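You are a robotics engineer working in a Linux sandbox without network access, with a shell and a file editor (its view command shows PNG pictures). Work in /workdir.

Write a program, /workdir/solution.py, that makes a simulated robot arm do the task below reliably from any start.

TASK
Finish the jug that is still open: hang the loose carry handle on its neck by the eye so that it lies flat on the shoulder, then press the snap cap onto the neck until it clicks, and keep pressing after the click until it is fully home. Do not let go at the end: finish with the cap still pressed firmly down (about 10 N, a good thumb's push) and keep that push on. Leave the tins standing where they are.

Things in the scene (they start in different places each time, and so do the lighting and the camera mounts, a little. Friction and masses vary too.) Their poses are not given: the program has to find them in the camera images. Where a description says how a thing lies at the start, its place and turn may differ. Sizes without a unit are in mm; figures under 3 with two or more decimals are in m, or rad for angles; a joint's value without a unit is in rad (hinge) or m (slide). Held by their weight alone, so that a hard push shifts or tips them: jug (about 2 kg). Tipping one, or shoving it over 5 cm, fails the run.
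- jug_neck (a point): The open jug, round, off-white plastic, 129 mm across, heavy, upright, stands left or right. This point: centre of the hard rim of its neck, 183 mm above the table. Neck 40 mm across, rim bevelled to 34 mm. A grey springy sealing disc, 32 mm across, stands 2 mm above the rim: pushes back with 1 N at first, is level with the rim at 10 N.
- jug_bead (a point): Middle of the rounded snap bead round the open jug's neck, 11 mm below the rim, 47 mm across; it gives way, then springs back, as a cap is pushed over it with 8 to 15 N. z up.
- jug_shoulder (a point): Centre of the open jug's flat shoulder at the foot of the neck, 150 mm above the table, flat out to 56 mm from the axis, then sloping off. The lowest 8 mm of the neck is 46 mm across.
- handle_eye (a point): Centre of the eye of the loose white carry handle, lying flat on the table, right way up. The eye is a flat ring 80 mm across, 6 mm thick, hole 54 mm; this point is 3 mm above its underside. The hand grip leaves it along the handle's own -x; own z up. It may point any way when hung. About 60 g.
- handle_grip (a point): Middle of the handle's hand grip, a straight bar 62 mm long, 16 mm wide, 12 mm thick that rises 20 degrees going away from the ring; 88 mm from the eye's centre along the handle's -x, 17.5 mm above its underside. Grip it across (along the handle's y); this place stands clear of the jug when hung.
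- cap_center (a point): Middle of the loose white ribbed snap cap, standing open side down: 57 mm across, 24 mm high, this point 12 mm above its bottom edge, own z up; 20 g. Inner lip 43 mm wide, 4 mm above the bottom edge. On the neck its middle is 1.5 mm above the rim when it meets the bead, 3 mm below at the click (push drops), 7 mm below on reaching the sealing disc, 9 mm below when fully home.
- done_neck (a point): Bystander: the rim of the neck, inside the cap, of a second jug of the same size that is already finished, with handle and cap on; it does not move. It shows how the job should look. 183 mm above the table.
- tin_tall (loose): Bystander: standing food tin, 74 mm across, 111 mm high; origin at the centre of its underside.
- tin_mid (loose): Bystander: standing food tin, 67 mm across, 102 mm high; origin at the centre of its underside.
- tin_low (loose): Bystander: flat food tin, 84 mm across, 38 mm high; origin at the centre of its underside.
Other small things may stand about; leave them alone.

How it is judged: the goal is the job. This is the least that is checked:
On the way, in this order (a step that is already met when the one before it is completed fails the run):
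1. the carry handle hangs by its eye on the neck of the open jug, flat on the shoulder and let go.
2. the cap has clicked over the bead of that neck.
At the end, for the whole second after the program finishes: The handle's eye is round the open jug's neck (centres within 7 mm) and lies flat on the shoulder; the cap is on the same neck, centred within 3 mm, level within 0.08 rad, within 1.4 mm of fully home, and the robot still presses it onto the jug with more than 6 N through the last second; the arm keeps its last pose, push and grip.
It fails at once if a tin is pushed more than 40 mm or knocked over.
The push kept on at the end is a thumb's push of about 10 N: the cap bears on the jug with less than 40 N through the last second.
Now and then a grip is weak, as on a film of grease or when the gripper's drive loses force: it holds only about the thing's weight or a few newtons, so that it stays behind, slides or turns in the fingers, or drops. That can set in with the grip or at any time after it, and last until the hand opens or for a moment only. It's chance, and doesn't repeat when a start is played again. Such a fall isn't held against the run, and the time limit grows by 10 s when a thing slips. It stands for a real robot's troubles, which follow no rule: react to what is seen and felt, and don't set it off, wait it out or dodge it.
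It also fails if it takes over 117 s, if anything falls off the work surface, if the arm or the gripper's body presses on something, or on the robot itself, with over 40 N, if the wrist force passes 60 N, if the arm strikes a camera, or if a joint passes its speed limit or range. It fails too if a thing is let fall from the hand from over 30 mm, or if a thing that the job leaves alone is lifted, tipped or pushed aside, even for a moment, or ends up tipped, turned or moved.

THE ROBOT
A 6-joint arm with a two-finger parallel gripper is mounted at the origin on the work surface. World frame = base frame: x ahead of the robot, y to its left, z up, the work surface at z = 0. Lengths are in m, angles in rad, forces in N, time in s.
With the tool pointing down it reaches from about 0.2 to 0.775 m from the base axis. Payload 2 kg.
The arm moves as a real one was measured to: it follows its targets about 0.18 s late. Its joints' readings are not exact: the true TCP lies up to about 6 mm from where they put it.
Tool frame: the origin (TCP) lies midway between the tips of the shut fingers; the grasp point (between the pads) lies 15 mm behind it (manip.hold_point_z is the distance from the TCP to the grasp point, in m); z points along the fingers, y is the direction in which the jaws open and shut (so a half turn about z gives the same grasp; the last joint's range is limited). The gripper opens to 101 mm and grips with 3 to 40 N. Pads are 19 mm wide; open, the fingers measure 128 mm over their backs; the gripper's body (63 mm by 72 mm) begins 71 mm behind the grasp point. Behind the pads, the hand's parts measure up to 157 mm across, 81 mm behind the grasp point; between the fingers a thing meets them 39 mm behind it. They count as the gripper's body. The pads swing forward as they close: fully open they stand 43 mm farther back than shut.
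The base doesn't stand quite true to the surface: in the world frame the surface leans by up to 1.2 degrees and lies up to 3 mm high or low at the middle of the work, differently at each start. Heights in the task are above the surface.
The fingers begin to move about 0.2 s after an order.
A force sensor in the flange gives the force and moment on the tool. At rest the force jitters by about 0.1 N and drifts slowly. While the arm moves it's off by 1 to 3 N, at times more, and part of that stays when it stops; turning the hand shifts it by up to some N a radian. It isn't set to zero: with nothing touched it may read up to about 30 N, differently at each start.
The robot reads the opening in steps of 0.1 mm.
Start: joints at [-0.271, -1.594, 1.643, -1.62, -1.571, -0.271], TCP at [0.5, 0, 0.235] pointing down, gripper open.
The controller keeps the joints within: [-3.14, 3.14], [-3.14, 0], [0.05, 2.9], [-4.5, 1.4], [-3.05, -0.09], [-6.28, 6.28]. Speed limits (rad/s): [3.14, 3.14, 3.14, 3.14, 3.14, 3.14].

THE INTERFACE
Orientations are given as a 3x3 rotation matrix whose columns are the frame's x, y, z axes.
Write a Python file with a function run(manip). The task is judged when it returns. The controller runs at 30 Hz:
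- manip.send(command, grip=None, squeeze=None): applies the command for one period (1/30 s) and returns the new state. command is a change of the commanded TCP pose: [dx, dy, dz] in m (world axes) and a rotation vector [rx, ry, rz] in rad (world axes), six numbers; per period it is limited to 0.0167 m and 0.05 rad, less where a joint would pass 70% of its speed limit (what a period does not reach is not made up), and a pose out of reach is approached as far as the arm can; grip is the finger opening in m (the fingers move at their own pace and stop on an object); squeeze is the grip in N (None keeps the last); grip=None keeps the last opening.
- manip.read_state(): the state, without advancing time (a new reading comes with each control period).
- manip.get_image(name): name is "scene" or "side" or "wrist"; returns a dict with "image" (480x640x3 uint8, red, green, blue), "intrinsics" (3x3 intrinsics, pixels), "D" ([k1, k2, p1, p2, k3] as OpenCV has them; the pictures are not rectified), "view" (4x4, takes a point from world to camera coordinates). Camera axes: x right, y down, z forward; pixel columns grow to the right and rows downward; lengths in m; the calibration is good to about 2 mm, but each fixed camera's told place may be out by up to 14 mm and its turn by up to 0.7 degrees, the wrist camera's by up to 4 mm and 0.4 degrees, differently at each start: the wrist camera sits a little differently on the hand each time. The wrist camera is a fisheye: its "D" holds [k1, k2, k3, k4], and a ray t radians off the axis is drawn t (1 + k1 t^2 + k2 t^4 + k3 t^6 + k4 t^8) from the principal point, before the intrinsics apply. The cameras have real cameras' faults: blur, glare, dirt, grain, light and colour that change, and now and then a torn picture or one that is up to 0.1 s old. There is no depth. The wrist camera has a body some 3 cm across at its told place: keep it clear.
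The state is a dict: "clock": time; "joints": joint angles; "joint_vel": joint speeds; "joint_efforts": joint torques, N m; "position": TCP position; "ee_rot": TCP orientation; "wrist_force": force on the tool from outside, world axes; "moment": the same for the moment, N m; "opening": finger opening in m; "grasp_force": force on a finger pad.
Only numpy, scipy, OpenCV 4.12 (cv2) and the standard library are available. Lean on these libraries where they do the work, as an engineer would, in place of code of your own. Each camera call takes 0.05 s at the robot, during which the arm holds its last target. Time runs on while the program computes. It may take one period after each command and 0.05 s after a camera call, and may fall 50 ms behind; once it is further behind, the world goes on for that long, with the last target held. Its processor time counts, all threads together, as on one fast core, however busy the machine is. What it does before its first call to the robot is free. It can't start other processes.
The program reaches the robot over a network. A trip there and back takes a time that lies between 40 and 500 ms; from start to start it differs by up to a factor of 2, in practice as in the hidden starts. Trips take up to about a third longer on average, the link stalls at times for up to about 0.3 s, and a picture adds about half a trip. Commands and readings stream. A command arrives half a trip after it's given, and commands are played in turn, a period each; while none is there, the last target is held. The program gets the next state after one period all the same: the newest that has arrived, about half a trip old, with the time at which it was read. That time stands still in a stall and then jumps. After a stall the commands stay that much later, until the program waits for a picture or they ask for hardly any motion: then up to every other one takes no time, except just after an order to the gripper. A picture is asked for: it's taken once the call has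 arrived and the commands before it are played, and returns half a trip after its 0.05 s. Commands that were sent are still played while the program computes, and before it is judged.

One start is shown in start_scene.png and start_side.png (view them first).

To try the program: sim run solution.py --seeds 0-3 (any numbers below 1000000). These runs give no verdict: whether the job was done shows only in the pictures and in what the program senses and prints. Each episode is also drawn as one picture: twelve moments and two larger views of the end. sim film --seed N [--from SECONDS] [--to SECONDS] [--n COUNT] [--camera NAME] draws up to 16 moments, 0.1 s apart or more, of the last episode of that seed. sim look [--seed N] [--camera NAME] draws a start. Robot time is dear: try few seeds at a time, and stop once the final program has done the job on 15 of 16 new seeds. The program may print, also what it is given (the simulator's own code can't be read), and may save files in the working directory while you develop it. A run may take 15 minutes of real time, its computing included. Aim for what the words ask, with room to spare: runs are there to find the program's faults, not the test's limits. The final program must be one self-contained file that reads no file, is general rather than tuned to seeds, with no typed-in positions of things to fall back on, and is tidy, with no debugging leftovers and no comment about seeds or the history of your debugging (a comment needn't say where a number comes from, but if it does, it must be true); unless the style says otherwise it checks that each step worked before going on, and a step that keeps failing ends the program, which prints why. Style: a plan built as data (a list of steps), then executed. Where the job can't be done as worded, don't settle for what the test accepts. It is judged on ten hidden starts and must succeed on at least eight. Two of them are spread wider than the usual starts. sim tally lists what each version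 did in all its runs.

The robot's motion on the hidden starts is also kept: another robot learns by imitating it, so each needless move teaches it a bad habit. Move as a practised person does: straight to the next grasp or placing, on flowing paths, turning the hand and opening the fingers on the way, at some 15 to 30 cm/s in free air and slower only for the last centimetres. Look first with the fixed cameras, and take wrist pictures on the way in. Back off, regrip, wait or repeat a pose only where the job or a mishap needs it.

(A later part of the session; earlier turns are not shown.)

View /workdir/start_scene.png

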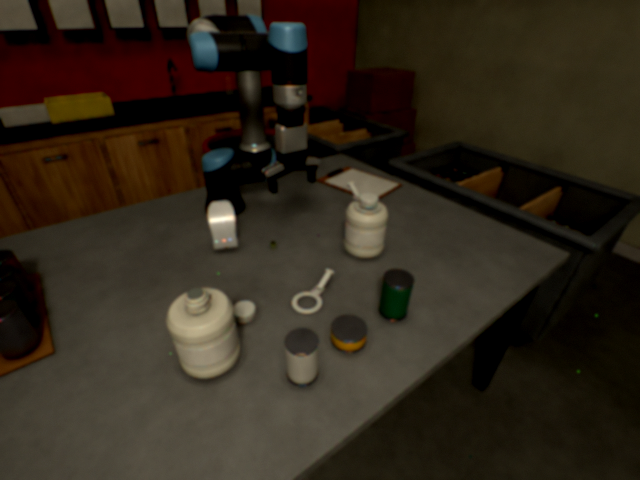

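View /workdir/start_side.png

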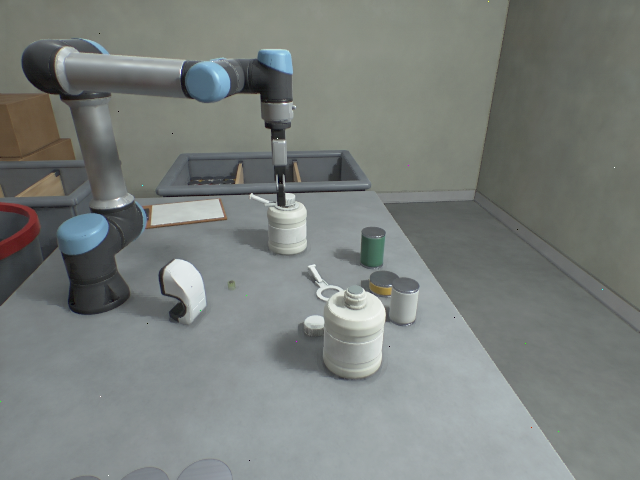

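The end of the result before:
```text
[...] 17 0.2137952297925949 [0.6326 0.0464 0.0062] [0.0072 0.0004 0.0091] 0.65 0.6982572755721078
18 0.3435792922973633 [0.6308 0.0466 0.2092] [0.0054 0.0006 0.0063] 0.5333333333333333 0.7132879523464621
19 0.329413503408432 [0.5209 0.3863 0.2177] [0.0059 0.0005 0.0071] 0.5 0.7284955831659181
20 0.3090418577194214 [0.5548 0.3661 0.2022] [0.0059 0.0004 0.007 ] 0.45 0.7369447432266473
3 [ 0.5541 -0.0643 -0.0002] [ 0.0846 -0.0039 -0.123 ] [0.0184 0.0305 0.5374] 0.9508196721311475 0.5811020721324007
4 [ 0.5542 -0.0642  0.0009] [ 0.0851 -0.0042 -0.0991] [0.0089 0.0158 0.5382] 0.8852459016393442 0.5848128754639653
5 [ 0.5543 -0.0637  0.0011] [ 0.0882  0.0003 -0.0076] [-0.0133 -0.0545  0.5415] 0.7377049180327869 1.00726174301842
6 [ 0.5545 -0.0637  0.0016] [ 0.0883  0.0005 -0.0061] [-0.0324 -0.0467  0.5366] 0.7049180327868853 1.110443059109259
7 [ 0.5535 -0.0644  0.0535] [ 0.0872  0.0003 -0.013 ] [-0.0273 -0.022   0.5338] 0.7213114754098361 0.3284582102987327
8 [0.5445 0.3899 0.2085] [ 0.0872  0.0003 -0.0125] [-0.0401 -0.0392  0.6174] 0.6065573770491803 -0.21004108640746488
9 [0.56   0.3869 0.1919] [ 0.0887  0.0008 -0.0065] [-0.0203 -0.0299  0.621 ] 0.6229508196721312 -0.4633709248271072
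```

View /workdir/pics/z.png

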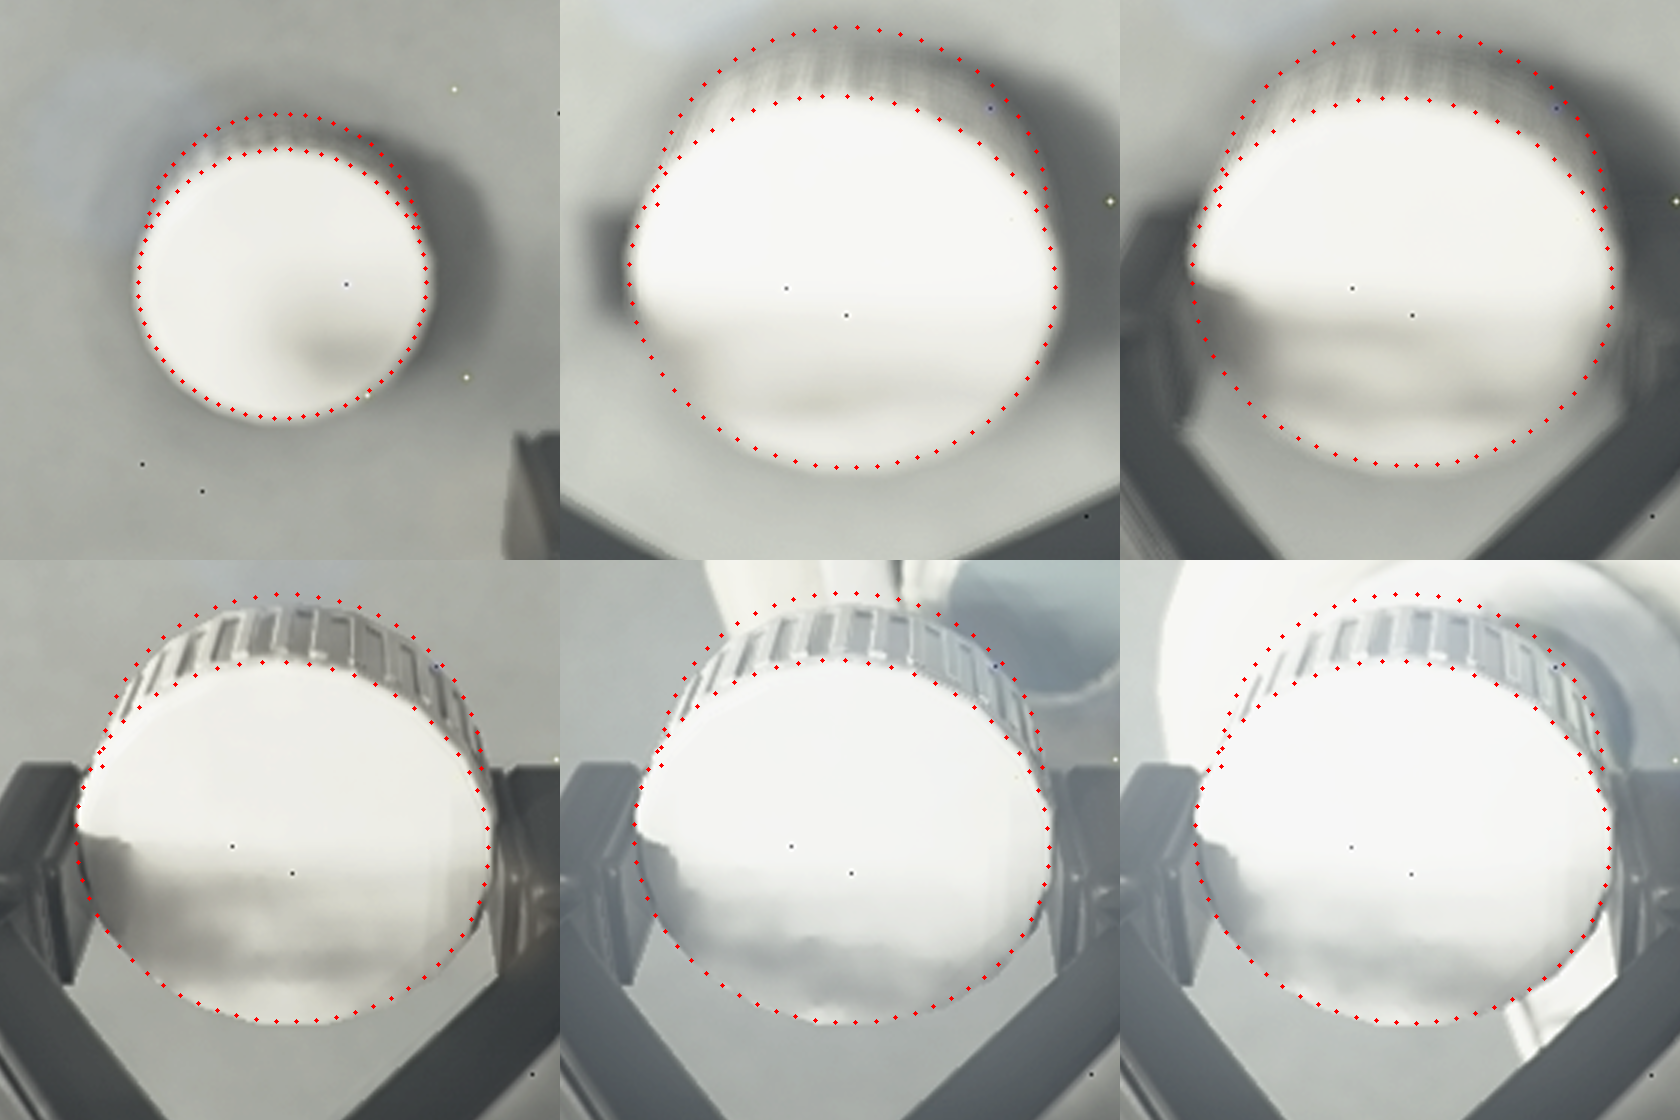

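```bash
cd /workdir; cat > solution.py <<'E'
"""Hang the carry handle on the open jug, then press the snap cap home and keep pushing.

Things are found by matching their outlines to edges in the pictures: roughly in all
three cameras at the start, then finely with the wrist camera on the way in. The job
itself is PLAN, a list of steps that run() executes. Units are m, rad, N and s.
A thing's "place" is the point on its axis level with its underside.
"""
from collections import namedtuple
from functools import cached_property
from itertools import product

import cv2
import numpy as np
from scipy.optimize import least_squares
from scipy.spatial.transform import Rotation

cv2.setNumThreads(1)

DT = 1 / 30
UP = np.array([0.0, 0.0, 1.0])
QUARTER = np.pi / 2

JUG_RADIUS, SHOULDER_Z, RIM_Z, DISC_Z = 0.0645, 0.150, 0.183, 0.185
CAP_WIDTH, CAP_HEIGHT, CAP_HOME_Z = 0.057, 0.024, 0.162
GRIP_WIDTH, GRIP_TO_EYE = 0.016, 0.088
TALL_TIN, MID_TIN, LOW_TIN = (0.037, 0.111), (0.0335, 0.102), (0.042, 0.038)

HANDLE_OPENING, CAP_OPENING = 0.042, 0.074
TIP_GAP = 0.007      # fingertips above the underside of a gripped thing
SQUEEZE = 40.0
SEATING_PUSH = 18.0  # more than the stiffest bead takes
FINAL_PUSH = 12.0    # the sealing disc takes 10 N when the cap is home


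class StepFailed(Exception):
    """A step's check did not pass; the message says why."""


def rot_z(angle):
    return Rotation.from_rotvec([0, 0, angle]).as_matrix()


def rot_y(angle):
    return Rotation.from_rotvec([0, angle, 0]).as_matrix()


def wrap(angle):
    return (angle + np.pi) % (2 * np.pi) - np.pi


def bearing(vector):
    return np.arctan2(vector[..., 1], vector[..., 0])


def flat_norm(vector):
    return np.hypot(vector[..., 0], vector[..., 1])


def dot(a, b):
    return np.einsum("...i,...i", a, b)


# ---------------------------------------------------------------- outlines
# An outline is an array of rows (point, tangent) that runs anticlockwise round its
# brighter side. Outlines of round things are drawn for a camera on their +x side.

def arc(radius, z, count, start=0.0, stop=2 * np.pi, sign=1):
    a = start + (stop - start) * (np.arange(count) + 0.5) / count
    c, s, zero = np.cos(a), np.sin(a), np.zeros(count)
    return np.c_[radius * c, radius * s, zero + z, -s * sign, c * sign, zero]


def line(a, b, count):
    a, b = np.array(a, float), np.array(b, float)
    t = (np.arange(count)[:, None] + 0.5) / count
    return np.c_[a + t * (b - a), np.tile((b - a) / np.linalg.norm(b - a), (count, 1))]


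def mirrored(outline):
    return np.r_[outline, outline * (1, -1, 1, -1, 1, -1)]


def flanks(radius, z0, z1, count):
    return mirrored(line((0, radius, z0), (0, radius, z1), count))


def cylinder(radius, z0, z1, count, flank_count):
    return np.r_[arc(radius, z1, count, QUARTER, 3 * QUARTER), arc(radius, z0, count, -QUARTER, QUARTER),
                 flanks(radius, z0, z1, flank_count)]


def tin_outline(radius, height):
    return np.r_[cylinder(radius, 0.001, height, 8, round(height / 0.016)), arc(radius, height, 6, -QUARTER, QUARTER)]


def setback(opening):
    """How far the fingertips stand behind the TCP; they swing on links of about 55 mm."""
    return 0.055 * (0.998 - np.sqrt(1 - min(0.058 + opening / 0.110, 0.98) ** 2))


def finger_outline(opening):
    inner, outer, tip = opening / 2, opening / 2 + 0.0136, -setback(opening)
    return mirrored(np.r_[line((0.0095, outer, tip - 0.002), (0.0095, outer, tip - 0.026), 14),
                          line((0.0095, inner + 0.006, tip), (0.0095, outer - 0.001, tip), 14),
                          line((-0.008, inner, tip), (0.008, inner, tip), 14),
                          line((-0.0095, inner, tip - 0.018), (-0.0095, inner, tip - 0.002), 8)])


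RING = np.r_[arc(0.0398, 0.005, 22, -2.7, 2.7), arc(0.027, 0.005, 18, sign=-1)]
STEM = np.r_[mirrored(line((-0.040, 0.0135, 0.005), (-0.064, 0.0135, 0.005), 3)),
             mirrored(line((-0.072, 0.008, 0.0167), (-0.110, 0.008, 0.0305), 6)),
             line((-0.120, 0.011, 0.031), (-0.120, -0.011, 0.031), 3)]
HANDLE = np.r_[RING, STEM]
JUG = np.r_[arc(0.062, 0.004, 16, -QUARTER, QUARTER), flanks(0.0635, 0.015, 0.135, 10),
            mirrored(arc(0.057, 0.149, 4, QUARTER, QUARTER + 0.9))]
JUG_GIRTH = arc(JUG_RADIUS, 0.132, 24)
DISC = arc(0.0158, DISC_Z, 48, sign=-1)
CAP = cylinder(0.028, 0.001, 0.023, 12, 1)
CAP_TOP = arc(0.0275, CAP_HEIGHT, 60)
CAP_ON_JUG = cylinder(0.028, 0.163, 0.185, 12, 2)
YAWS = np.radians(np.arange(-180, 180, 3.0))


def placed(outline, places, yaws):
    """Points and tangents of the outline at each of the places, turned by each of the yaws."""
    c, s = np.cos(yaws)[..., None], np.sin(yaws)[..., None]

    def turned(v):
        x, y = c * v[:, 0] - s * v[:, 1], s * v[:, 0] + c * v[:, 1]
        return np.stack([x, y, np.broadcast_to(v[:, 2], x.shape)], -1)

    return turned(outline[:, :3]) + places[..., None, :], turned(outline[:, 3:])


# ---------------------------------------------------------------- pictures

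Fit = namedtuple("Fit", "place turn support")


def sample(field, pixels):
    flat = pixels.reshape(-1, pixels.shape[-2], 2).astype(np.float32)
    return cv2.remap(field, flat, None, cv2.INTER_LINEAR).reshape(pixels.shape[:-1] + field.shape[2:])


def agreement(edges, normals, signed):
    along = edges[..., 0] * normals[..., 0] + edges[..., 1] * normals[..., 1]
    if not signed:
        return along
    across = edges[..., 0] * normals[..., 1] - edges[..., 1] * normals[..., 0]
    return np.maximum(along, 0) ** 2 - 0.5 * across ** 2


class View:
    """One picture with its camera model. `signed` matching wants an outline's inside brighter."""

    def __init__(self, name, shot, mount):
        self.name, self.shot = name, shot
        self.K, self.D = np.asarray(shot["intrinsics"], float), np.asarray(shot["D"], float)
        pose = np.linalg.inv(shot["view"]) @ mount
        self.R, self.eye = pose[:3, :3], pose[:3, 3]
        image = shot["image"]
        clean = cv2.medianBlur(image, 3)
        if name == "side":
            clean = np.where(cv2.absdiff(clean, image).max(2, keepdims=True) > 40, clean, image)
        self.colour = cv2.GaussianBlur(clean.astype(np.float32), (0, 0), 0.8 if name == "side" else 1.2)
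        self.grey = cv2.cvtColor(self.colour, cv2.COLOR_RGB2GRAY)
        self.free = np.ones(self.grey.shape, np.uint8)

    @staticmethod
    def _gradient(image):
        """The gradient, and a gain that scales its power to 1 on crisp edges and 0 on soft shading."""
        gx, gy = (cv2.Sobel(image, cv2.CV_32F, i, 1 - i, scale=0.125).reshape(image.shape) for i in (1, 0))
        sx, sy = (cv2.GaussianBlur(g, (0, 0), 3.0).reshape(image.shape) for g in (gx, gy))
        power = dot(gx, gx) + dot(gy, gy)
        crisp = np.maximum(power - 1.2 * (dot(sx, sx) + dot(sy, sy)), 0)
        noise = max(0.1, 5 * float(np.median(power[200:400:3, 100:540:3])))
        return gx, gy, crisp / (crisp + noise + 0.3 * cv2.GaussianBlur(power, (0, 0), 2.5)) / (power + 1e-6)

    @cached_property
    def bright_edges(self):
        gx, gy, gain = self._gradient(self.grey[..., None])
        return np.dstack([gx, gy]) * np.sqrt(gain)[..., None]

    @cached_property
    def colour_edges(self):
        """Edge directions at twice their angle, which makes them blind to the edge's sign."""
        opponents = np.float32([[0.3, 0.59, 0.11], [0.7, 0.7, -1.4], [1, -1, 0]])
        gx, gy, gain = self._gradient(cv2.transform(self.colour, opponents))
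        return np.dstack([dot(gx - gy, gx + gy) * gain, 2 * dot(gx, gy) * gain])

    def project(self, points):
        c = (points - self.eye) @ self.R
        x, y, z = c[..., 0], c[..., 1], np.maximum(c[..., 2], 1e-3)
        r = np.hypot(x, y) + 1e-12
        if self.name == "wrist":
            t, k = np.arctan2(r, z), self.D[:4]
        else:
            t, k = np.minimum(r / z, 2.0), self.D[[0, 1, 4]]
        s = t * np.polyval([*k[::-1], 1.0], t * t) / r
        return np.stack([self.K[0, 0] * x * s + self.K[0, 2], self.K[1, 1] * y * s + self.K[1, 2]], -1)

    def trace(self, points, tangents):
        """Pixels of an outline and its normals there, which point to the brighter side."""
        pixels = self.project(points)
        d = self.project(points + 1e-4 * tangents) - pixels
        d /= flat_norm(d)[..., None] + 1e-12
        return pixels, np.stack([d[..., 1], -d[..., 0]], -1)

    def facing(self, outline, places):
        return placed(outline, places, bearing(self.eye - places))

    def blank(self, place, radius, z0, z1):
        """Leave the picture of an upright cylinder out of further matching."""
        pixels = self.project(np.r_[arc(radius, z0, 16), arc(radius, z1, 16)][:, :3] + place)
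        cv2.fillConvexPoly(self.free, cv2.convexHull(pixels.round().astype(np.int32)), 0)

    def _edges_for(self, normals, signed):
        x, y = normals[..., 0], normals[..., 1]
        if not signed:
            normals = np.stack([x * x - y * y, 2 * x * y], -1)
        edges = self.bright_edges if signed else self.colour_edges
        return edges * self.free[..., None], normals.astype(np.float32)

    def scores(self, points, tangents, signed=True, bloom=0.0):
        """How well each posed outline lies on edges, from about 0 to 1."""
        pixels, normals = self.trace(points, tangents)
        edges, wanted = self._edges_for(normals, signed)
        return agreement(sample(edges, pixels - bloom * normals), wanted, signed).mean(-1)

    def score_map(self, outline, signed):
        """Scores over the whole TABLE grid; the projection is interpolated from a coarser grid."""
        nodes = TABLE.reshape(len(TABLE) // 8, 8, -1, 8, 3).mean((1, 3))
        pixels, normals = self.trace(*self.facing(outline, nodes))
        edges, wanted = self._edges_for(normals, signed)
        pixels, size, total = pixels.astype(np.float32), TABLE.shape[1::-1], 0
        for i in range(len(outline)):
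            seen = cv2.remap(edges, cv2.resize(pixels[:, :, i], size), None, cv2.INTER_LINEAR)
            total += agreement(seen, cv2.resize(wanted[:, :, i], size), signed)
        return np.maximum(total / len(outline), 0)

    def best_near(self, outline, place, reach, step, signed=True, heights=(0.0,)):
        """Best place and score within reach; other heights are tried along the line of sight."""
        d = np.arange(-reach, reach + 1e-9, step)
        level = place + np.stack(np.meshgrid(d, d, [0.0]), -1).reshape(-1, 3)
        sight = self.eye - level - outline[:, 2].mean() * UP
        places = np.concatenate([level + h * sight / sight[:, 2:] for h in heights])
        scores = self.scores(*self.facing(outline, places), signed)
        return places[np.argmax(scores)], float(scores.max())

    def stem_scores(self, eye, signed=True):
        """Score of the handle's stem for each of YAWS."""
        return np.maximum(self.scores(*placed(STEM, np.tile(eye, (len(YAWS), 1)), YAWS), signed), 0)

    def fit(self, outline, place, turn, spread, reaches=(5, 3, 2), bloom=(0.7, 0.4)):
        """Fit an outline's pose to sub-pixel edges.

        `spread` is the prior's standard deviation for the shift and the turn, in the outline's
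        own axes, and `bloom` the prior for how many pixels bright areas spill over dark ones.
        The fit's `support` is the share of the outline that ends up on an edge.
        """
        scale = np.r_[spread, bloom[1]]

        def pose(x):
            shift, twist = np.split((x * scale)[:6], 2)
            return place + turn @ shift, turn @ Rotation.from_rotvec(twist).as_matrix()

        def traced(x):
            origin, r = pose(x)
            pixels, normals = self.trace(outline[:, :3] @ r.T + origin, outline[:, 3:] @ r.T)
            return pixels - (bloom[0] + bloom[1] * x[6]) * normals, normals

        x = np.zeros(7)
        for reach in reaches:
            pixels, normals = traced(x)
            offset, strength = self._nearest_edges(pixels, normals, reach)
            found = strength > 0
            if found.sum() < 8:
                return Fit(place, turn, 0.0)
            jacobian = np.stack([dot(traced(x + 0.01 * e)[0] - pixels, normals) / 0.01 for e in np.eye(7)], 1)[found]
            goal = offset[found] + jacobian @ x
            weight = np.sqrt(np.minimum(strength[found] / np.median(strength[found]), 1)) / 0.7
            rows, wanted = np.r_[jacobian * weight[:, None], np.eye(7) * 0.5], np.r_[goal * weight, np.zeros(7)]
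            x = least_squares(lambda v: rows @ v - wanted, x, lambda v: rows.copy(), loss="cauchy",
                              f_scale=0.5 * reach, max_nfev=20).x
        return Fit(*pose(x), np.sum(np.abs(jacobian @ x - goal) < 0.9) / len(outline))

    def _nearest_edges(self, pixels, normals, reach):
        """Offset along each normal to the steepest rise in brightness, and that rise (0 if none)."""
        steps = np.arange(-reach - 1, reach + 1.01, 0.5)
        rungs = pixels[:, None] + steps[:, None] * normals[:, None]
        profile = sample(self.grey, rungs)
        slope = profile[:, 2:] - profile[:, :-2]
        best = 1 + np.argmax(slope[:, 1:-1], 1)
        before, top, after = (slope[np.arange(len(pixels)), best + i] for i in (-1, 0, 1))
        found = (sample(self.free, rungs) > 0).all(1) & (top > 0.6) & (top >= before) & (top >= after)
        return steps[best + 1] + 0.25 * (before - after) / np.minimum(before - 2 * top + after, -1e-6), top * found

    def burnt_out(self, points):
        """Whether the picture is at its white level at these points, so that edges may not show."""
        return np.median(sample(self.grey, self.project(points))) > 0.96 * np.percentile(self.grey[::4, ::4], 99.5)


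def wrist_mount(view, state):
    """The wrist camera's true pose in its told frame, from where it sees the open fingers."""
    tool, fingers = state["ee_rot"], finger_outline(state["opening"])
    fingers[:, :3] += (state["position"] - view.eye) @ tool
    d = np.arange(-0.0054, 0.0055, 0.0006)
    shifts = np.stack(np.meshgrid(d, d, d[::2]), -1).reshape(-1, 3) @ view.R.T
    scores = view.scores(fingers[::2, :3] @ tool.T + view.eye + shifts[:, None], fingers[::2, 3:] @ tool.T, bloom=2.2)
    fit = view.fit(fingers, view.eye + shifts[np.argmax(scores)], tool, [0.003] * 3 + [0.002] * 3, (4, 2, 2), (2.2, 0.3))
    if fit.support < 0.5:
        raise StepFailed("the fingers do not show clearly in the wrist picture")
    seen = np.eye(4)
    seen[:3, :3] = view.R.T @ fit.turn @ tool.T @ view.R
    seen[:3, 3] = (fit.place - view.eye) @ view.R
    return np.linalg.inv(seen)


# ---------------------------------------------------------------- searching the table

CELL = 0.003
TABLE = np.stack(np.meshgrid(0.25 + CELL * np.arange(224), CELL * np.arange(-192, 192), [0.0], indexing="ij"), -1)[:, :, 0]
SLACK = cv2.getStructuringElement(cv2.MORPH_ELLIPSE, (9, 9))


def away_from(place, radius):
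    return flat_norm(TABLE - place) > radius


def peak(scores, allowed):
    index = np.unravel_index(np.argmax(np.where(allowed, scores, -1)), scores.shape)
    return TABLE[index], float(scores[index])


class Search:
    """The evidence of several cameras for one outline, anywhere on the table."""

    def __init__(self, views, outline, signed):
        self.views, self.height = views, outline[:, 2].mean()
        self.maps = [view.score_map(outline, signed) for view in views]
        self.fused = sum(0.8 * cv2.dilate(m, SLACK) ** 2 + 0.2 * cv2.GaussianBlur(m, (0, 0), 1) ** 2 for m in self.maps)

    def best(self, allowed):
        return peak(self.fused, allowed)

    def pin_down(self, place, reach):
        """Where the cameras' sight lines to the thing near `place` meet, and each camera's own place for it."""
        normal = np.diag([0.03, 0.03, 0.006]) ** 2
        normal = np.linalg.inv(normal)
        total, spots = normal @ place, []
        for view, scores in zip(self.views, self.maps):
            spot, score = peak(scores, ~away_from(place, reach))
            spots.append(spot if score > 0.25 else place)
            sight = view.eye - spot - self.height * UP
            trust = np.clip((score - 0.12) / 0.25, 0, 1) / (0.003 if view.name == "wrist" else 0.008)
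            across = trust ** 2 * (np.eye(3) - np.outer(sight, sight) / dot(sight, sight))
            normal, total = normal + across, total + across @ spot
        return np.linalg.solve(normal, total), spots


def find_jugs(views):
    """(open jug's place, finished jug's place, its handle's yaw); both are blanked in the views."""
    search, allowed, jugs = Search(views, JUG, False), True, []
    for _ in range(2):
        rough, score = search.best(allowed)
        if score < 0.12:
            raise StepFailed("two jugs do not show in the pictures")
        place, spots = search.pin_down(rough, 0.03)
        allowed = allowed & away_from(place, 0.15)
        openness, stem = 0.0, 0.0
        for view, spot in zip(views, spots):
            openness += max(view.best_near(DISC[::3], spot, 0.009, 0.0015)[1], 0) ** 2
            openness -= max(view.best_near(CAP_ON_JUG, spot, 0.009, 0.0015, False)[1], 0) ** 2
            stem += view.stem_scores(spot + SHOULDER_Z * UP, False) ** 2
        jugs.append((openness - stem.max(), place, YAWS[np.argmax(stem)], spots))
    for *_, spots in jugs:
        for view, spot in zip(views, spots):
            blank_jug(view, spot)
    done, unfinished = sorted(jugs, key=lambda jug: jug[0])
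    return unfinished[1], done[1], done[2]


def blank_jug(view, place):
    view.blank(place, JUG_RADIUS + 0.001, 0, SHOULDER_Z)
    view.blank(place, 0.032, SHOULDER_Z, 0.189)


def find_tins(views, allowed):
    """(place, radius, height) of the tins; they are blanked in the views."""
    fixed = [view for view in views if view.name != "wrist"]
    searches = {size: Search(fixed, tin_outline(*size), False) for size in (TALL_TIN, MID_TIN, LOW_TIN)}
    tins = []
    for sizes in ((TALL_TIN, MID_TIN), (TALL_TIN, MID_TIN), (LOW_TIN,)):
        size = max(sizes, key=lambda s: searches[s].best(allowed)[1])
        rough, score = searches[size].best(allowed)
        if score > 0.13:
            place, spots = searches[size].pin_down(rough, 0.02)
            for view, spot in zip(fixed, spots):
                view.blank(spot, size[0] + 0.002, 0, size[1] + 0.002)
            allowed = allowed & away_from(place, 0.07)
            tins.append((place, *sizes[0]))
    return tins


def find_handle(views, allowed):
    """(place of the eye, yaw, score) of the loose handle."""
    search = Search(views, RING, True)
    rough, score = search.best(allowed)
    place, _ = search.pin_down(rough, 0.024)
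    stem = 0.0
    for view in views:
        spot, seen = view.best_near(RING, place, 0.018, 0.0015)
        stem += (seen > 0.15) * view.stem_scores(spot) ** 2
    return place, YAWS[np.argmax(stem)], score


def find_cap(views, allowed):
    """(place, score) of the loose cap."""
    search = Search(views, CAP, True)
    rough, score = search.best(allowed)
    return search.pin_down(rough, 0.018)[0], score


# ---------------------------------------------------------------- close looks with the wrist camera

HEIGHTS = (-0.01, 0.0, 0.01)


def measure_handle(view, rough, reach):
    """Fit of a handle that lies flat near `rough`."""
    eye, _ = view.best_near(RING, rough, reach, 0.0015, heights=HEIGHTS)
    return view.fit(HANDLE, eye, rot_z(YAWS[np.argmax(view.stem_scores(eye))]), [0.004, 0.004, 0.008, 0.01, 0.01, 0.05])


def measure_cap(view, rough):
    """Fit of the cap that stands near `rough`."""
    place, _ = view.best_near(CAP_TOP[::3], rough, 0.036, 0.0012, heights=HEIGHTS)
    return view.fit(CAP_TOP, place, np.eye(3), [0.004, 0.004, 0.008, 0.001, 0.001, 0.001], bloom=(0.7, 0.2))


def measure_jug(view, rough, reach):
    """Fit of the open jug near `rough`, from its sealing disc."""
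    place, _ = view.best_near(np.r_[DISC[::3], JUG_GIRTH[::2]], rough, reach, 0.0015, heights=HEIGHTS)
    place, _ = view.best_near(DISC[::2], place, 0.005, 0.0005, heights=HEIGHTS)
    return view.fit(DISC, place, np.eye(3), [0.004, 0.004, 0.008, 0.001, 0.001, 0.001], (3, 2, 2), (0.7, 0.2))


def measure_held(view, outline, tcp, yaw, offset, pitches):
    """Fit of a held thing, expected at `offset` from the TCP; it may have slid or pivoted between the pads."""
    hand, pivot = rot_z(yaw), 0.012 * UP
    slides = np.array(list(product(np.arange(-0.009, 0.0091, 0.0015), [0.0], np.arange(-0.016, 0.0081, 0.004))))
    best = (-np.inf,)
    for pitch in pitches:
        turn = hand @ rot_y(pitch)
        places = tcp + (pivot + slides) @ hand.T + turn @ (offset - pivot)
        scores = view.scores(outline[:, :3] @ turn.T + places[:, None], outline[:, 3:] @ turn.T)
        scores -= 3 * np.linalg.norm(slides, axis=1) + 0.1 * abs(pitch)
        if scores.max() > best[0]:
            best = scores.max(), places[np.argmax(scores)], turn
    return view.fit(outline, *best[1:], [0.003, 0.001, 0.004, 0.005, 0.02, 0.01])


# ---------------------------------------------------------------- paths

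HELD_HANDLE = np.r_[np.c_[arc(0.034, -0.003, 10)[:, :3] + (GRIP_TO_EYE, 0, 0), np.full(10, 0.007)],
                    [(GRIP_TO_EYE, 0, 0.012, 0.02), (0.035, 0, 0.003, 0.013), (-0.028, 0, 0.022, 0.013)]]
HELD_CAP = np.array([(0, 0, 0.018, 0.031)])
MARGIN = 0.03


def hand_spheres(opening):
    """Rows (x, y, z, radius) that cover the hand, about the TCP, at yaw 0."""
    y, z = opening / 2, setback(opening)
    finger = np.array([(0, y + 0.007, z + 0.008, 0.012), (0, y + 0.007, z + 0.028, 0.012), (0, y + 0.012, z + 0.053, 0.018)])
    body_and_camera = [(0, 0, 0.12, 0.046), (0, 0, 0.17, 0.046), (0.0856, -0.0116, 0.174, 0.022)]
    return np.r_[finger, finger * (1, -1, 1, 1), body_and_camera]


def jug_cylinders(place):
    """Rows (x, y, radius, bottom, top) that cover a jug."""
    x, y, z = place
    return [(x, y, JUG_RADIUS, z, z + SHOULDER_Z), (x, y, 0.029, z, z + 0.187)]


def hung_handle_cylinders(jug, yaw):
    return [(*(jug - out * rot_z(yaw)[:, 0])[:2], 0.015, jug[2] + bottom, jug[2] + top)
            for out, bottom, top in ((0.06, 0.15, 0.166), (0.085, 0.158, 0.177), (0.11, 0.168, 0.186))]


def clearances(spheres, positions, yaws, cylinders):
    """Gap between the spheres and each cylinder, for each pose of the hand."""
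    centres = placed(np.c_[spheres[:, :3], spheres[:, :3]], positions, yaws)[0][..., None, :]
    out = flat_norm(centres[..., :2] - cylinders[:, :2]) - cylinders[:, 2]
    above = np.maximum(centres[..., 2] - cylinders[:, 4], cylinders[:, 3] - centres[..., 2])
    gap = np.hypot(np.maximum(out, 0), np.maximum(above, 0)) + np.minimum(np.maximum(out, above), 0)
    return (gap - spheres[:, 3:]).min(-2)


def curve(start, goal, leave, arrive, count=30):
    """Poses (x, y, z, yaw) on a cubic curve that starts upward by `leave` and ends downward by `arrive`."""
    t = np.linspace(0, 1, count)[:, None]
    b, c = start + (0, 0, leave, 0), goal + (0, 0, arrive, 0)
    return (1 - t) ** 3 * start + 3 * t * (1 - t) ** 2 * b + 3 * t ** 2 * (1 - t) * c + t ** 3 * goal


def route(start, goal, spheres, cylinders, rise=0.0, drop=0.0):
    """The shortest curve that keeps clear, after a straight `rise` and before a straight `drop`."""
    first, last = start + (0, 0, rise, 0), goal + (0, 0, drop, 0)
    bends = np.array([0.0, 0.03, 0.06, 0.1, 0.15, 0.22, 0.3, 0.4])
    curves = np.array([curve(first, last, a, b) for a in bends[int(rise > 0):] for b in bends[int(drop > 0):]])
    gaps = clearances(spheres, curves[..., :3], curves[..., 3], cylinders)
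    wanted = np.minimum(np.minimum(gaps[0, 0], gaps[0, -1]) - 0.002, MARGIN)
    shortfall = np.maximum(wanted - gaps, 0).max((1, 2))
    length = np.linalg.norm(np.diff(curves[..., :3], axis=1), axis=2).sum(1)
    return np.r_[[start], curves[np.argmin(length + 30 * shortfall)], [goal]]


def timed(path, slow_zone, slow_speed, speed=0.27, acceleration=0.7):
    """One pose per control period along the path, with smooth ends and a slow last stretch."""
    metric = np.array([1, 1, 1, 0.2])
    distance = np.r_[0, np.cumsum(np.linalg.norm(np.diff(path, axis=0) * metric, axis=1) + 1e-9)]
    length, along, v = distance[-1], [0.0], 0.0
    while along[-1] < length:
        left = length - along[-1]
        braking = np.sqrt(2 * acceleration * max(left - slow_zone, 0) + slow_speed ** 2)
        v = min(v + acceleration * DT, speed, braking)
        along.append(min(along[-1] + v * DT, length))
    along = np.convolve(np.pad(along, 5, "edge"), np.ones(6) / 6, "valid")[1:]
    return np.stack([np.interp(along, distance, path[:, i]) for i in range(4)], 1)


# ---------------------------------------------------------------- the arm

class Arm:
    """The robot with its hand pointing down; `pose` is the commanded (x, y, z, yaw)."""

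    def __init__(self, manip):
        self.manip, self.state = manip, manip.read_state()
        self.pose = np.r_[self.state["position"], bearing(self.state["ee_rot"][:, 0])]
        self.mount, self.opening = np.eye(4), self.state["opening"]
        self.force_zero = self.state["wrist_force"]
        self.forces = [self.force_zero]
        self.orders = {}

    @property
    def tcp(self):
        return self.state["position"]

    @property
    def yaw(self):
        return self.pose[3]

    @property
    def force(self):
        return np.mean(self.forces[-2:], axis=0) - self.force_zero

    @property
    def give(self):
        """The arm's measured upward give, in m per N; it grows with the reach."""
        return flat_norm(self.pose) ** 2 / 4300

    def send(self, pose):
        change = pose - self.pose
        self.state = self.manip.send(np.r_[change[:3], 0, 0, change[3]], **self.orders)
        self.pose, self.orders = np.array(pose), {}
        self.forces = self.forces[-3:] + [self.state["wrist_force"]]

    def fingers(self, opening, squeeze=SQUEEZE):
        """Order the fingers along with the next command."""
        self.orders, self.opening = {"grip": opening, "squeeze": squeeze}, opening

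    def wait(self, seconds, until=lambda: False):
        """Hold still for some seconds or until the condition holds; returns whether it did."""
        for _ in range(round(seconds / DT)):
            self.send(self.pose)
            if until():
                return True
        return False

    def follow(self, path, watch=None, slow_zone=0.0, slow_speed=0.03):
        """Move along the path; `watch` is called each period and may raise StepFailed."""
        for pose in timed(path, slow_zone, slow_speed):
            self.send(pose)
            if watch:
                watch()

    def shift(self, change, **options):
        self.follow(np.array([self.pose, self.pose + np.r_[change, 0]]), **options)

    def picture(self, name):
        return View(name, self.manip.get_image(name), self.mount if name == "wrist" else np.eye(4))

    def look(self):
        """A wrist picture once the arm has caught up; the force reading is zeroed there too."""
        self.wait(0.27)
        view = self.picture("wrist")
        self.state = self.manip.read_state()
        self.force_zero = self.state["wrist_force"]
        self.forces = [self.force_zero]
        return view

    def push_down(self, goal, floor, speed=0.012):
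        """One period of pushing towards `goal` N, yielding sideways, with the target kept above `floor`.

        Readings are late, so the target is set from the read height and force, to where even
        a hard contact would push back with no more than `goal`.
        """
        force = self.force
        depth = force[2] * self.give + (goal - force[2]) * (self.give + 5e-5)
        sideways = force[:2] - np.clip(force[:2], -2.0, 2.0)
        pose = self.pose.copy()
        pose[:2] += np.clip(1e-4 * sideways, -0.002, 0.002) * DT
        pose[2] += np.clip(0.5 * (max(self.tcp[2] - depth, floor) - pose[2]), -speed * DT, speed * DT)
        self.send(pose)


# ---------------------------------------------------------------- the job

class Job:
    """What is known of the scene, and the steps that act on it."""

    def __init__(self, manip):
        self.arm = Arm(manip)
        self.jug = self.done_jug = self.done_yaw = self.tins = None
        self.eye = self.handle_yaw = self.cap = None
        self.hung_yaw = None   # the handle's yaw on the open jug
        self.held = None       # place of the held thing from the TCP, at yaw 0
        self.held_width = 0.0
        self.picked_at = None  # the arm's pose at the last grasp
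        self.not_cap = []      # places that were looked at and hold no cap

    # -- scene

    def obstacles(self, hung_yaw=None):
        rows = jug_cylinders(self.jug) + jug_cylinders(self.done_jug) + hung_handle_cylinders(self.done_jug, self.done_yaw)
        rows += [(x, y, radius, 0, z + height) for (x, y, z), radius, height in self.tins]
        hung_yaw = self.hung_yaw if hung_yaw is None else hung_yaw
        return np.array(rows + (hung_handle_cylinders(self.jug, hung_yaw) if hung_yaw is not None else []))

    def open_table(self):
        allowed = away_from(self.jug, 0.085) & away_from(self.done_jug, 0.085)
        for place, radius, _ in self.tins:
            allowed &= away_from(place, radius + 0.015)
        return allowed

    def go(self, goal, load=np.empty((0, 4)), rise=0.0, drop=0.0, **options):
        spheres = np.r_[hand_spheres(self.held_width if len(load) else self.arm.opening), load]
        self.arm.follow(route(self.arm.pose, goal, spheres, self.obstacles(), rise, drop), **options)

    def yaws(self):
        """Yaws the hand may turn to next."""
        yaws = self.arm.yaw + np.radians(np.arange(-180, 180, 6.0))
        return yaws[np.abs(yaws) < 4.6]

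    def effort(self, positions, yaws):
        """Cost, in m of travel, of going to these poses; prohibitive at the edge of the reach."""
        beyond = np.maximum(flat_norm(positions) - 0.72, 0) + np.maximum(0.35 - flat_norm(positions), 0)
        return flat_norm(positions - self.arm.pose[:3]) + 0.09 * np.abs(yaws - self.arm.yaw) + 20 * beyond

    def crowding(self, opening, positions, yaws, hung_yaw=None):
        gap = clearances(hand_spheres(opening), positions, yaws, self.obstacles(hung_yaw)).min(-1)
        return 10 * np.maximum(MARGIN - gap, 0)

    def survey(self):
        arm = self.arm
        arm.mount = np.eye(4)
        views = [arm.picture(name) for name in ("side", "scene", "wrist")]
        arm.mount = wrist_mount(views[2], arm.state)
        views[2] = View("wrist", views[2].shot, arm.mount)
        self.jug, self.done_jug, self.done_yaw = find_jugs(views)
        self.tins = find_tins(views, away_from(self.jug, 0.095) & away_from(self.done_jug, 0.095))
        self.eye, self.handle_yaw, _ = find_handle(views, self.open_table())
        self.cap, _ = find_cap(views, self.open_table() & away_from(self.eye, 0.06))

    def search_again(self, find, allowed):
        """Look over the table with all cameras, from further viewpoints as long as nothing shows clearly."""
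        arm, middle = self.arm, (self.jug + self.done_jug) / 2
        yaw = arm.yaw - wrap(arm.yaw)
        viewpoints = [np.r_[arm.pose[:2], max(arm.pose[2], 0.24), arm.yaw]]
        viewpoints += [np.r_[middle[0] + dx, middle[1] + dy, 0.3, yaw] for dx, dy in ((0, 0), (0.08, 0.15), (0.08, -0.15))]
        results = []
        for viewpoint in viewpoints:
            self.go(viewpoint)
            views = [arm.look(), arm.picture("side"), arm.picture("scene")]
            for view in views:
                blank_jug(view, self.jug)
                blank_jug(view, self.done_jug)
                for place, radius, height in self.tins:
                    view.blank(place, radius + 0.004, 0, height + 0.004)
            results.append(find(views, allowed))
            if results[-1][-1] > 0.25:
                break
        return max(results, key=lambda result: result[-1])[:-1]

    # -- gripping

    def close_on(self, width):
        arm = self.arm
        arm.fingers(0.0)
        arm.wait(1.5, lambda: arm.state["grasp_force"] > 0.6 * SQUEEZE or arm.state["opening"] < width / 2)
        self.held_width, self.picked_at = arm.state["opening"], arm.pose.copy()
        if abs(self.held_width - width) > 0.005:
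            raise StepFailed(f"the fingers closed to {self.held_width * 1000:.0f} mm")
        if arm.state["grasp_force"] < 0.4 * SQUEEZE:
            raise StepFailed("the grip is weak")

    def release(self, opening):
        arm = self.arm
        arm.fingers(opening)
        arm.wait(1.5, lambda: arm.state["opening"] > min(self.held_width + 0.006, opening - 0.002))
        self.held = None

    def holding(self):
        return self.held is not None and self.arm.state["opening"] > self.held_width - 0.007

    def watch_grip(self):
        if not self.holding():
            raise StepFailed("it has slipped out of the fingers")

    def watch_force(self):
        if np.linalg.norm(self.arm.force) > 14:
            raise StepFailed("the hand has run into something")

    def over_jug(self, height, yaw, aside=np.zeros(3)):
        """The pose that holds the gripped thing `height` above the jug's foot, `aside` in the hand's axes."""
        return np.r_[self.jug + height * UP + rot_z(yaw) @ (aside - self.held), yaw]

    def see_jug(self, view, reach):
        fit = measure_jug(view, self.jug, reach)
        if fit.support < 0.5:
            raise StepFailed("the open neck does not show in the wrist picture")
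        self.jug = fit.place

    # -- the handle

    def handle_grasp(self, above=0.0):
        yaw = self.arm.yaw + wrap(self.handle_yaw - self.arm.yaw)
        yaw -= 2 * np.pi * np.sign(yaw) * (abs(yaw) > 4.6)
        return np.r_[self.eye + rot_z(yaw) @ (-GRIP_TO_EYE, 0, TIP_GAP + above), yaw]

    def pick_handle(self):
        arm = self.arm
        arm.fingers(HANDLE_OPENING)
        self.go(self.handle_grasp(above=0.085))
        fit = measure_handle(arm.look(), self.eye, 0.024)
        if fit.support < 0.4:
            raise StepFailed("the handle does not show where it was expected")
        self.eye, self.handle_yaw = fit.place, bearing(fit.turn[:, 0])
        self.go(self.handle_grasp(), drop=0.035, watch=self.watch_force, slow_zone=0.008, slow_speed=0.05)
        self.held = np.array([GRIP_TO_EYE, 0, -TIP_GAP])
        self.close_on(GRIP_WIDTH)

    def carry_handle(self):
        """Bring the eye up beside the neck, where the wrist camera sees both."""
        arm, options = self.arm, []
        cap_yaws = np.radians(np.arange(0, 360, 20.0))
        for yaw in self.yaws():
            hung = self.over_jug(SHOULDER_Z, yaw)
            spoils_cap = self.crowding(CAP_OPENING, np.tile(self.cap, (len(cap_yaws), 1)), cap_yaws, yaw).min()
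            for side in (-0.08, 0.08):
                pose = self.over_jug(DISC_Z + 0.03, yaw, np.array([0.012, side, 0]))
                options.append((self.effort(pose[:3], yaw) + self.effort(hung[:3], yaw) / 2 + spoils_cap, pose))
        self.go(min(options, key=lambda option: option[0])[1], HELD_HANDLE, rise=0.02, watch=self.watch_grip)
        self.sight_handle_and_neck()

    def sight_handle_and_neck(self):
        arm = self.arm
        view = arm.look()
        self.watch_grip()
        hand = rot_z(arm.yaw)
        fit = measure_held(view, HANDLE, arm.tcp, arm.yaw, self.held, np.arange(-0.24, 0.6, 0.08))
        if fit.support > 0.35:
            self.held = (fit.place - arm.tcp) @ hand
            if abs(fit.turn[2, 0]) > 0.2:
                raise StepFailed("the handle has turned in the fingers")
        elif not view.burnt_out((arc(0.034, 0.005, 20)[:, :3] + self.held) @ hand.T + arm.tcp):
            raise StepFailed("the handle's eye is not where the hand should hold it")
        self.see_jug(view, 0.045)

    def lower_handle(self):
        """Thread the eye over the neck and go down until the shoulder is felt."""
        arm = self.arm
        seat = self.over_jug(SHOULDER_Z, arm.yaw)
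        top = seat + (0, 0, DISC_Z - SHOULDER_Z + 0.008, 0)

        def watch():
            if arm.force[2] > 7 and arm.tcp[2] > seat[2] + 0.012:
                raise StepFailed("the eye has caught on the neck")

        arm.follow(np.r_[curve(arm.pose, top, 0.0, 0.025), [seat + (0, 0, 0.001, 0)]], watch, 0.045, 0.06)
        for _ in range(round(3 / DT)):
            watch()
            if not self.holding() or (arm.force[2] > 3 and arm.tcp[2] < arm.pose[2] + 0.004):
                return
            arm.push_down(8.0, min(seat[2] - 0.007, arm.pose[2]), 0.012 * (arm.tcp[2] < arm.pose[2] + 0.004))
        raise StepFailed("the shoulder was not felt under the handle")

    def let_handle_go(self):
        arm = self.arm
        arm.send(np.r_[arm.pose[:2], max(arm.pose[2], min(arm.tcp[2], arm.pose[2] + 0.002)), arm.yaw])
        self.release(HANDLE_OPENING)
        self.check_hung(arm.picture("wrist"))

    def check_hung(self, view):
        jug = measure_jug(view, self.jug, 0.006)
        if jug.support > 0.5:
            self.jug = jug.place
        seat = self.jug + SHOULDER_Z * UP
        fit = measure_handle(view, seat, 0.006)
        if fit.support > 0.35:
            if flat_norm(fit.place - seat) > 0.006 or abs(fit.place[2] - seat[2]) > 0.009:
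                raise StepFailed("the handle does not lie flat on the shoulder")
            self.hung_yaw = bearing(fit.turn[:, 0])
        else:
            self.hung_yaw = self.arm.yaw

    def set_down(self, opening, load, reach_out=0.0):
        """Put a badly held thing back where it was picked up, loosening the grip so that it settles flat."""
        arm = self.arm
        if self.holding() and arm.pose[2] > self.picked_at[2] + 0.003:
            if flat_norm(arm.pose - self.picked_at) > 0.01:
                above = self.picked_at + np.r_[rot_z(self.picked_at[3]) @ (reach_out, 0, 0.02 + 1.5 * reach_out), 0]
                self.go(above, load, rise=0.03)
            arm.fingers(0.0, 4.0)
            arm.follow(curve(arm.pose, self.picked_at + (0, 0, 0.004, 0), 0.0, reach_out / 2), None, 0.1, 0.07)
            arm.wait(0.2)
        self.release(opening)
        arm.shift(0.04 * UP)

    def recover_handle(self):
        self.set_down(HANDLE_OPENING, HELD_HANDLE, GRIP_TO_EYE)
        self.eye, self.handle_yaw = self.search_again(find_handle, self.open_table())

    # -- the cap

    def pick_cap(self):
        """Look from behind the cap, with the camera nearly over it, then slide the fingers round it."""
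        arm, yaws = self.arm, self.yaws()
        sink = (TIP_GAP - setback(CAP_WIDTH)) * UP
        lookouts = self.cap + 0.085 * UP - 0.04 * np.c_[np.cos(yaws), np.sin(yaws), 0 * yaws]
        cost = self.effort(lookouts, yaws) + self.crowding(CAP_OPENING, lookouts, yaws)
        best = np.argmin(cost + 2 * self.crowding(CAP_OPENING, np.tile(self.cap + sink, (len(yaws), 1)), yaws))
        arm.fingers(CAP_OPENING)
        beside_grip = flat_norm(arm.pose[:3] - self.jug) < 0.12 and arm.pose[2] < self.jug[2] + DISC_Z
        self.go(np.r_[lookouts[best], yaws[best]], rise=0.035 * beside_grip)
        fit = measure_cap(arm.look(), self.cap)
        if fit.support < 0.5:
            self.not_cap.append(self.cap)
            raise StepFailed("the cap does not show where it was expected")
        self.cap = fit.place
        self.go(np.r_[self.cap + sink, arm.yaw], drop=0.02, watch=self.watch_force, slow_zone=0.008, slow_speed=0.05)
        self.held = -sink
        self.close_on(CAP_WIDTH)

    def carry_cap(self):
        """Bring the cap up short of the neck, where the wrist camera sees both."""
        arm = self.arm
        poses = np.array([self.over_jug(DISC_Z + 0.025, yaw, np.array(aside)) for yaw in self.yaws()
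                          for aside in ((-0.05, 0, 0), (-0.042, 0.04, 0), (-0.042, -0.04, 0))])
        self.go(poses[np.argmin(self.effort(poses[:, :3], poses[:, 3]))], HELD_CAP, rise=0.02, watch=self.watch_grip)
        view = arm.look()
        self.watch_grip()
        self.see_jug(view, 0.015)
        fit = measure_held(view, CAP_TOP, arm.tcp, arm.yaw, self.held, [0.0])
        print("cap held", (fit.place - arm.tcp) @ rot_z(arm.yaw), fit.support)

    def press_cap(self):
        arm = self.arm
        home = self.over_jug(CAP_HOME_Z, arm.yaw)
        top = self.over_jug(DISC_Z + 0.006, arm.yaw)
        arm.follow(np.r_[curve(arm.pose, top, 0.0, 0.02), [self.over_jug(RIM_Z - 0.002, arm.yaw)]], self.watch_grip, 0.012, 0.035)
        arm.wait(0.5, lambda: arm.tcp[2] < arm.pose[2] + 0.003)
        self.press_home(home[2])

    def press_home(self, home):
        """Push through the click until the cap stops at the TCP height `home`, then ease to the final push."""
        arm, floor = self.arm, home - 0.010

        def push(goal):
            arm.push_down(goal, floor)
            if arm.tcp[2] < home - 0.006 and arm.force[2] < 8:
                raise StepFailed("the fingers slide down the cap")
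            return arm.force[2]

        if not any(push(SEATING_PUSH + 7) > SEATING_PUSH and arm.tcp[2] < home + 0.004 for _ in range(round(7 / DT))):
            raise StepFailed("the cap does not go home")
        steady = 0
        for _ in range(round(5 / DT)):
            steady = steady + 1 if abs(push(FINAL_PUSH) - FINAL_PUSH) < 2.0 else 0
            if steady * DT > 0.5:
                return
        raise StepFailed("the push on the cap does not settle")

    def recover_cap(self):
        self.set_down(CAP_OPENING, HELD_CAP)
        allowed = self.open_table()
        for place in self.not_cap:
            allowed &= away_from(place, 0.025)
        self.cap, = self.search_again(find_cap, allowed)


# ---------------------------------------------------------------- the plan

Step = namedtuple("Step", "name act recover resume")

PLAN = [
    Step("survey the table", Job.survey, None, "survey the table"),
    Step("pick up the handle", Job.pick_handle, Job.recover_handle, "pick up the handle"),
    Step("carry the handle to the jug", Job.carry_handle, Job.recover_handle, "pick up the handle"),
    Step("lower the handle onto the shoulder", Job.lower_handle, Job.recover_handle, "pick up the handle"),
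    Step("let go of the handle", Job.let_handle_go, Job.recover_handle, "pick up the handle"),
    Step("pick up the cap", Job.pick_cap, Job.recover_cap, "pick up the cap"),
    Step("carry the cap to the jug", Job.carry_cap, Job.recover_cap, "pick up the cap"),
    Step("press the cap home", Job.press_cap, None, None),
]
TRIES = 4


def run(manip):
    job, names = Job(manip), [step.name for step in PLAN]
    failures, index = dict.fromkeys(names, 0), 0
    while index < len(PLAN):
        step = PLAN[index]
        try:
            step.act(job)
            index += 1
        except StepFailed as reason:
            failures[step.name] += 1
            if failures[step.name] >= TRIES or step.resume is None:
                print(f"Stopped: could not {step.name}: {reason}.")
                return
            print(f"Could not {step.name}: {reason}. Trying again.")
            if step.recover:
                step.recover(job)
            index = names.index(step.resume)
    print(f"Done: the cap is home and held down with {job.arm.force[2]:.0f} N.")
E
cat > devtail.py <<'E'

import pickle as _pk, inspect as _ins, traceback as _tb
np.set_printoptions(precision=4,suppress=True,linewidth=200)
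_LOG=[];_SH=[];_TAG=['']
class _Rec:
    def __init__(s,m): s.m=m;s.arm=None
    def read_state(s): return s.m.read_state()
    def send(s,c,**k):
        st=s.m.send(c,**k);a=_J[0].arm;_LOG.append(dict(st,cmd=a.pose[:3]+c[:3],yaw=a.pose[3]+c[5],tag=_TAG[0],k=k,f0=a.force_zero));return st
    def get_image(s,n):
        sh=s.m.get_image(n);j=_J[0];a=j.arm
        _SH.append(dict(sh,name=n,tag=_TAG[0],state=s.m.read_state(),cmd=a.pose[:3].copy(),yaw=a.yaw,mount=a.mount,job={k:v for k,v in vars(j).items() if k!='arm'}));return sh
_J=[]
_init=Job.__init__
def _i(s,m): _J.append(s);_init(s,m)
Job.__init__=_i
def _tagged(f):
    if f is None: return None
    def g(job):
        _TAG[0]=f.__name__;print('%.1f %s'%(job.arm.state['clock'],f.__name__));return f(job)
    return g
PLAN=[s._replace(act=_tagged(s.act),recover=_tagged(s.recover)) for s in PLAN]
def _shown(f):
    def g(view,*a,**k):
        r=f(view,*a,**k);A=_J[0].arm
        extra=(r.place-A.tcp)@rot_z(A.yaw) if 'held' in f.__name__ else r.place-a[0]
        print('    #%d'%(len(_SH)-1),f.__name__,r.place,'d',np.round(extra*1e3,1),'pitch %.2f sup %.2f'%(-r.turn[2,0],r.support));return r
    return g
for _n in [n for n in list(globals()) if n.startswith('measure_')]: globals()[_n]=_shown(globals()[_n])
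_run=run
def run(manip):
    key=int(abs(manip.read_state()['wrist_force'][0])*1e4);r=_Rec(manip)
    try: _run(r)
    except Exception: print(_tb.format_exc())
    _TAG[0]='after';a=_J[0].arm;j=_J[0];F=[]
    for _ in range(30): a.send(a.pose);F.append(a.force)
    print('  after: Fz %.1f..%.1f lat %.1f'%(np.min(F,0)[2],np.max(F,0)[2],flat_norm(np.array(F)).max()),'tcp-jug',np.round((a.tcp-j.jug)*1e3,1),'held',j.held,'log',key)
    r.get_image('wrist');r.get_image('side')
    _pk.dump((_LOG,_SH),open(f'data/ex_{key}.pkl','wb'))
E
cat > go.sh <<'E'
cd /workdir; cat solution.py devtail.py > dev.py; sim run dev.py --seeds $1
E
cat > t7.py <<'E'
from solution import *
import pickle,time
np.set_printoptions(precision=3,suppress=True,linewidth=200)
class M:
    def __init__(s,d): s.d=d
    def read_state(s): return s.d['state']
    def get_image(s,n): return s.d[n]
for s in range(24):
    j=Job(M(pickle.load(open(f'data/st{s}.pkl','rb'))));t=time.time();j.survey()
    print(s,'%.1f'%(time.time()-t),j.arm.mount[:3,3]*1e3,j.jug,j.eye,round(np.degrees(j.handle_yaw)),j.cap,len(j.tins),round(np.degrees(j.done_yaw-bearing(j.done_jug))))
E
python3 t7.py
```

```text
0 1.4 [-1.872 -2.212  1.222] [0.454 0.363 0.002] [0.517 0.198 0.   ] -180 [0.457 0.027 0.   ] 3 20
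1 1.0 [ 2.792 -1.312  0.769] [ 0.58  -0.383 -0.001] [ 0.575 -0.177 -0.001] 33 [0.604 0.019 0.004] 3 112
2 1.0 [-0.563 -4.416 -0.233] [0.537 0.362 0.005] [ 0.553 -0.064  0.004] 30 [0.629 0.046 0.004] 3 21
3 1.0 [-0.481 -3.899  3.143] [ 0.533 -0.213 -0.004] [ 0.445  0.177 -0.003] 84 [ 0.632  0.013 -0.001] 3 -17
4 1.0 [-0.178  1.959 -2.228] [0.517 0.406 0.003] [ 0.585 -0.117  0.006] -105 [0.617 0.164 0.004] 3 -4
5 1.0 [-1.302  3.48  -0.576] [ 0.489 -0.297  0.   ] [0.615 0.012 0.003] -132 [ 0.544 -0.117  0.002] 3 65
6 1.0 [-1.16  -2.136  4.04 ] [0.484 0.374 0.005] [ 0.54  -0.005  0.005] -60 [0.626 0.144 0.005] 3 26
7 1.0 [ 1.535 -0.451  1.45 ] [ 0.435 -0.329  0.001] [ 0.483 -0.005  0.003] 96 [ 0.623 -0.185  0.006] 3 107
8 1.0 [ 1.269 -0.728  0.878] [ 0.413  0.418 -0.003] [ 0.487  0.15  -0.002] 126 [ 0.667 -0.177 -0.   ] 3 17
9 1.0 [-1.56   0.196  1.41 ] [ 0.667 -0.212  0.004] [ 0.418 -0.13   0.004] 135 [0.474 0.016 0.004] 3 8
10 1.0 [ 2.501 -1.429 -1.987] [0.56  0.2   0.005] [ 0.489 -0.165  0.008] -48 [0.685 0.197 0.003] 3 38
11 0.9 [-1.017 -2.719 -1.687] [0.589 0.208 0.005] [ 0.416 -0.105  0.002] -96 [0.504 0.038 0.004] 3 3
12 1.0 [ 0.735 -2.076  4.013] [ 0.614 -0.245  0.002] [ 0.581 -0.018 -0.003] 132 [ 0.502 -0.172  0.003] 3 -54
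13 1.0 [-2.377 -2.764  2.772] [ 0.524 -0.355  0.005] [ 0.488 -0.005  0.003] 138 [ 0.556 -0.168  0.004] 3 -48
14 1.0 [-0.461 -2.03   0.713] [ 0.63  -0.235  0.002] [ 0.479  0.115 -0.002] -108 [ 0.672 -0.108  0.005] 3 16
15 1.2 [ 3.414 -5.202  4.353] [0.519 0.292 0.   ] [ 0.456 -0.185 -0.001] -171 [ 0.695  0.111 -0.   ] 3 36
16 1.0 [ 0.975 -2.833  2.018] [ 0.45  -0.261  0.002] [ 0.632  0.179 -0.002] 138 [ 0.543 -0.031  0.001] 3 -208
17 1.0 [0.42  1.825 3.517] [0.59  0.334 0.001] [0.495 0.061 0.   ] -153 [ 0.687 -0.102 -0.002] 3 44
18 1.0 [-0.582 -4.898  3.625] [ 0.479 -0.359  0.004] [ 0.568 -0.022  0.003] -111 [0.447 0.136 0.003] 3 -44
19 1.0 [ 2.113 -4.377  1.336] [ 0.513 -0.27   0.003] [0.491 0.033 0.002] 132 [0.652 0.084 0.001] 3 -7
20 1.0 [-0.382 -0.021  2.05 ] [ 0.562 -0.266  0.003] [ 0.596  0.048 -0.001] 72 [ 0.65  -0.159  0.005] 3 -6
21 1.0 [-0.054  0.002  2.053] [0.546 0.372 0.001] [0.495 0.015 0.001] 63 [ 0.647 -0.023  0.006] 3 -12
22 1.0 [-0.354 -2.909 -0.485] [ 0.637 -0.22   0.005] [ 0.47  -0.233  0.005] -126 [0.585 0.123 0.005] 3 14
23 1.0 [-0.023 -2.581  3.602] [ 0.618  0.276 -0.   ] [ 0.5   -0.186  0.003] -30 [ 0.472  0.197 -0.002] 3 9
```

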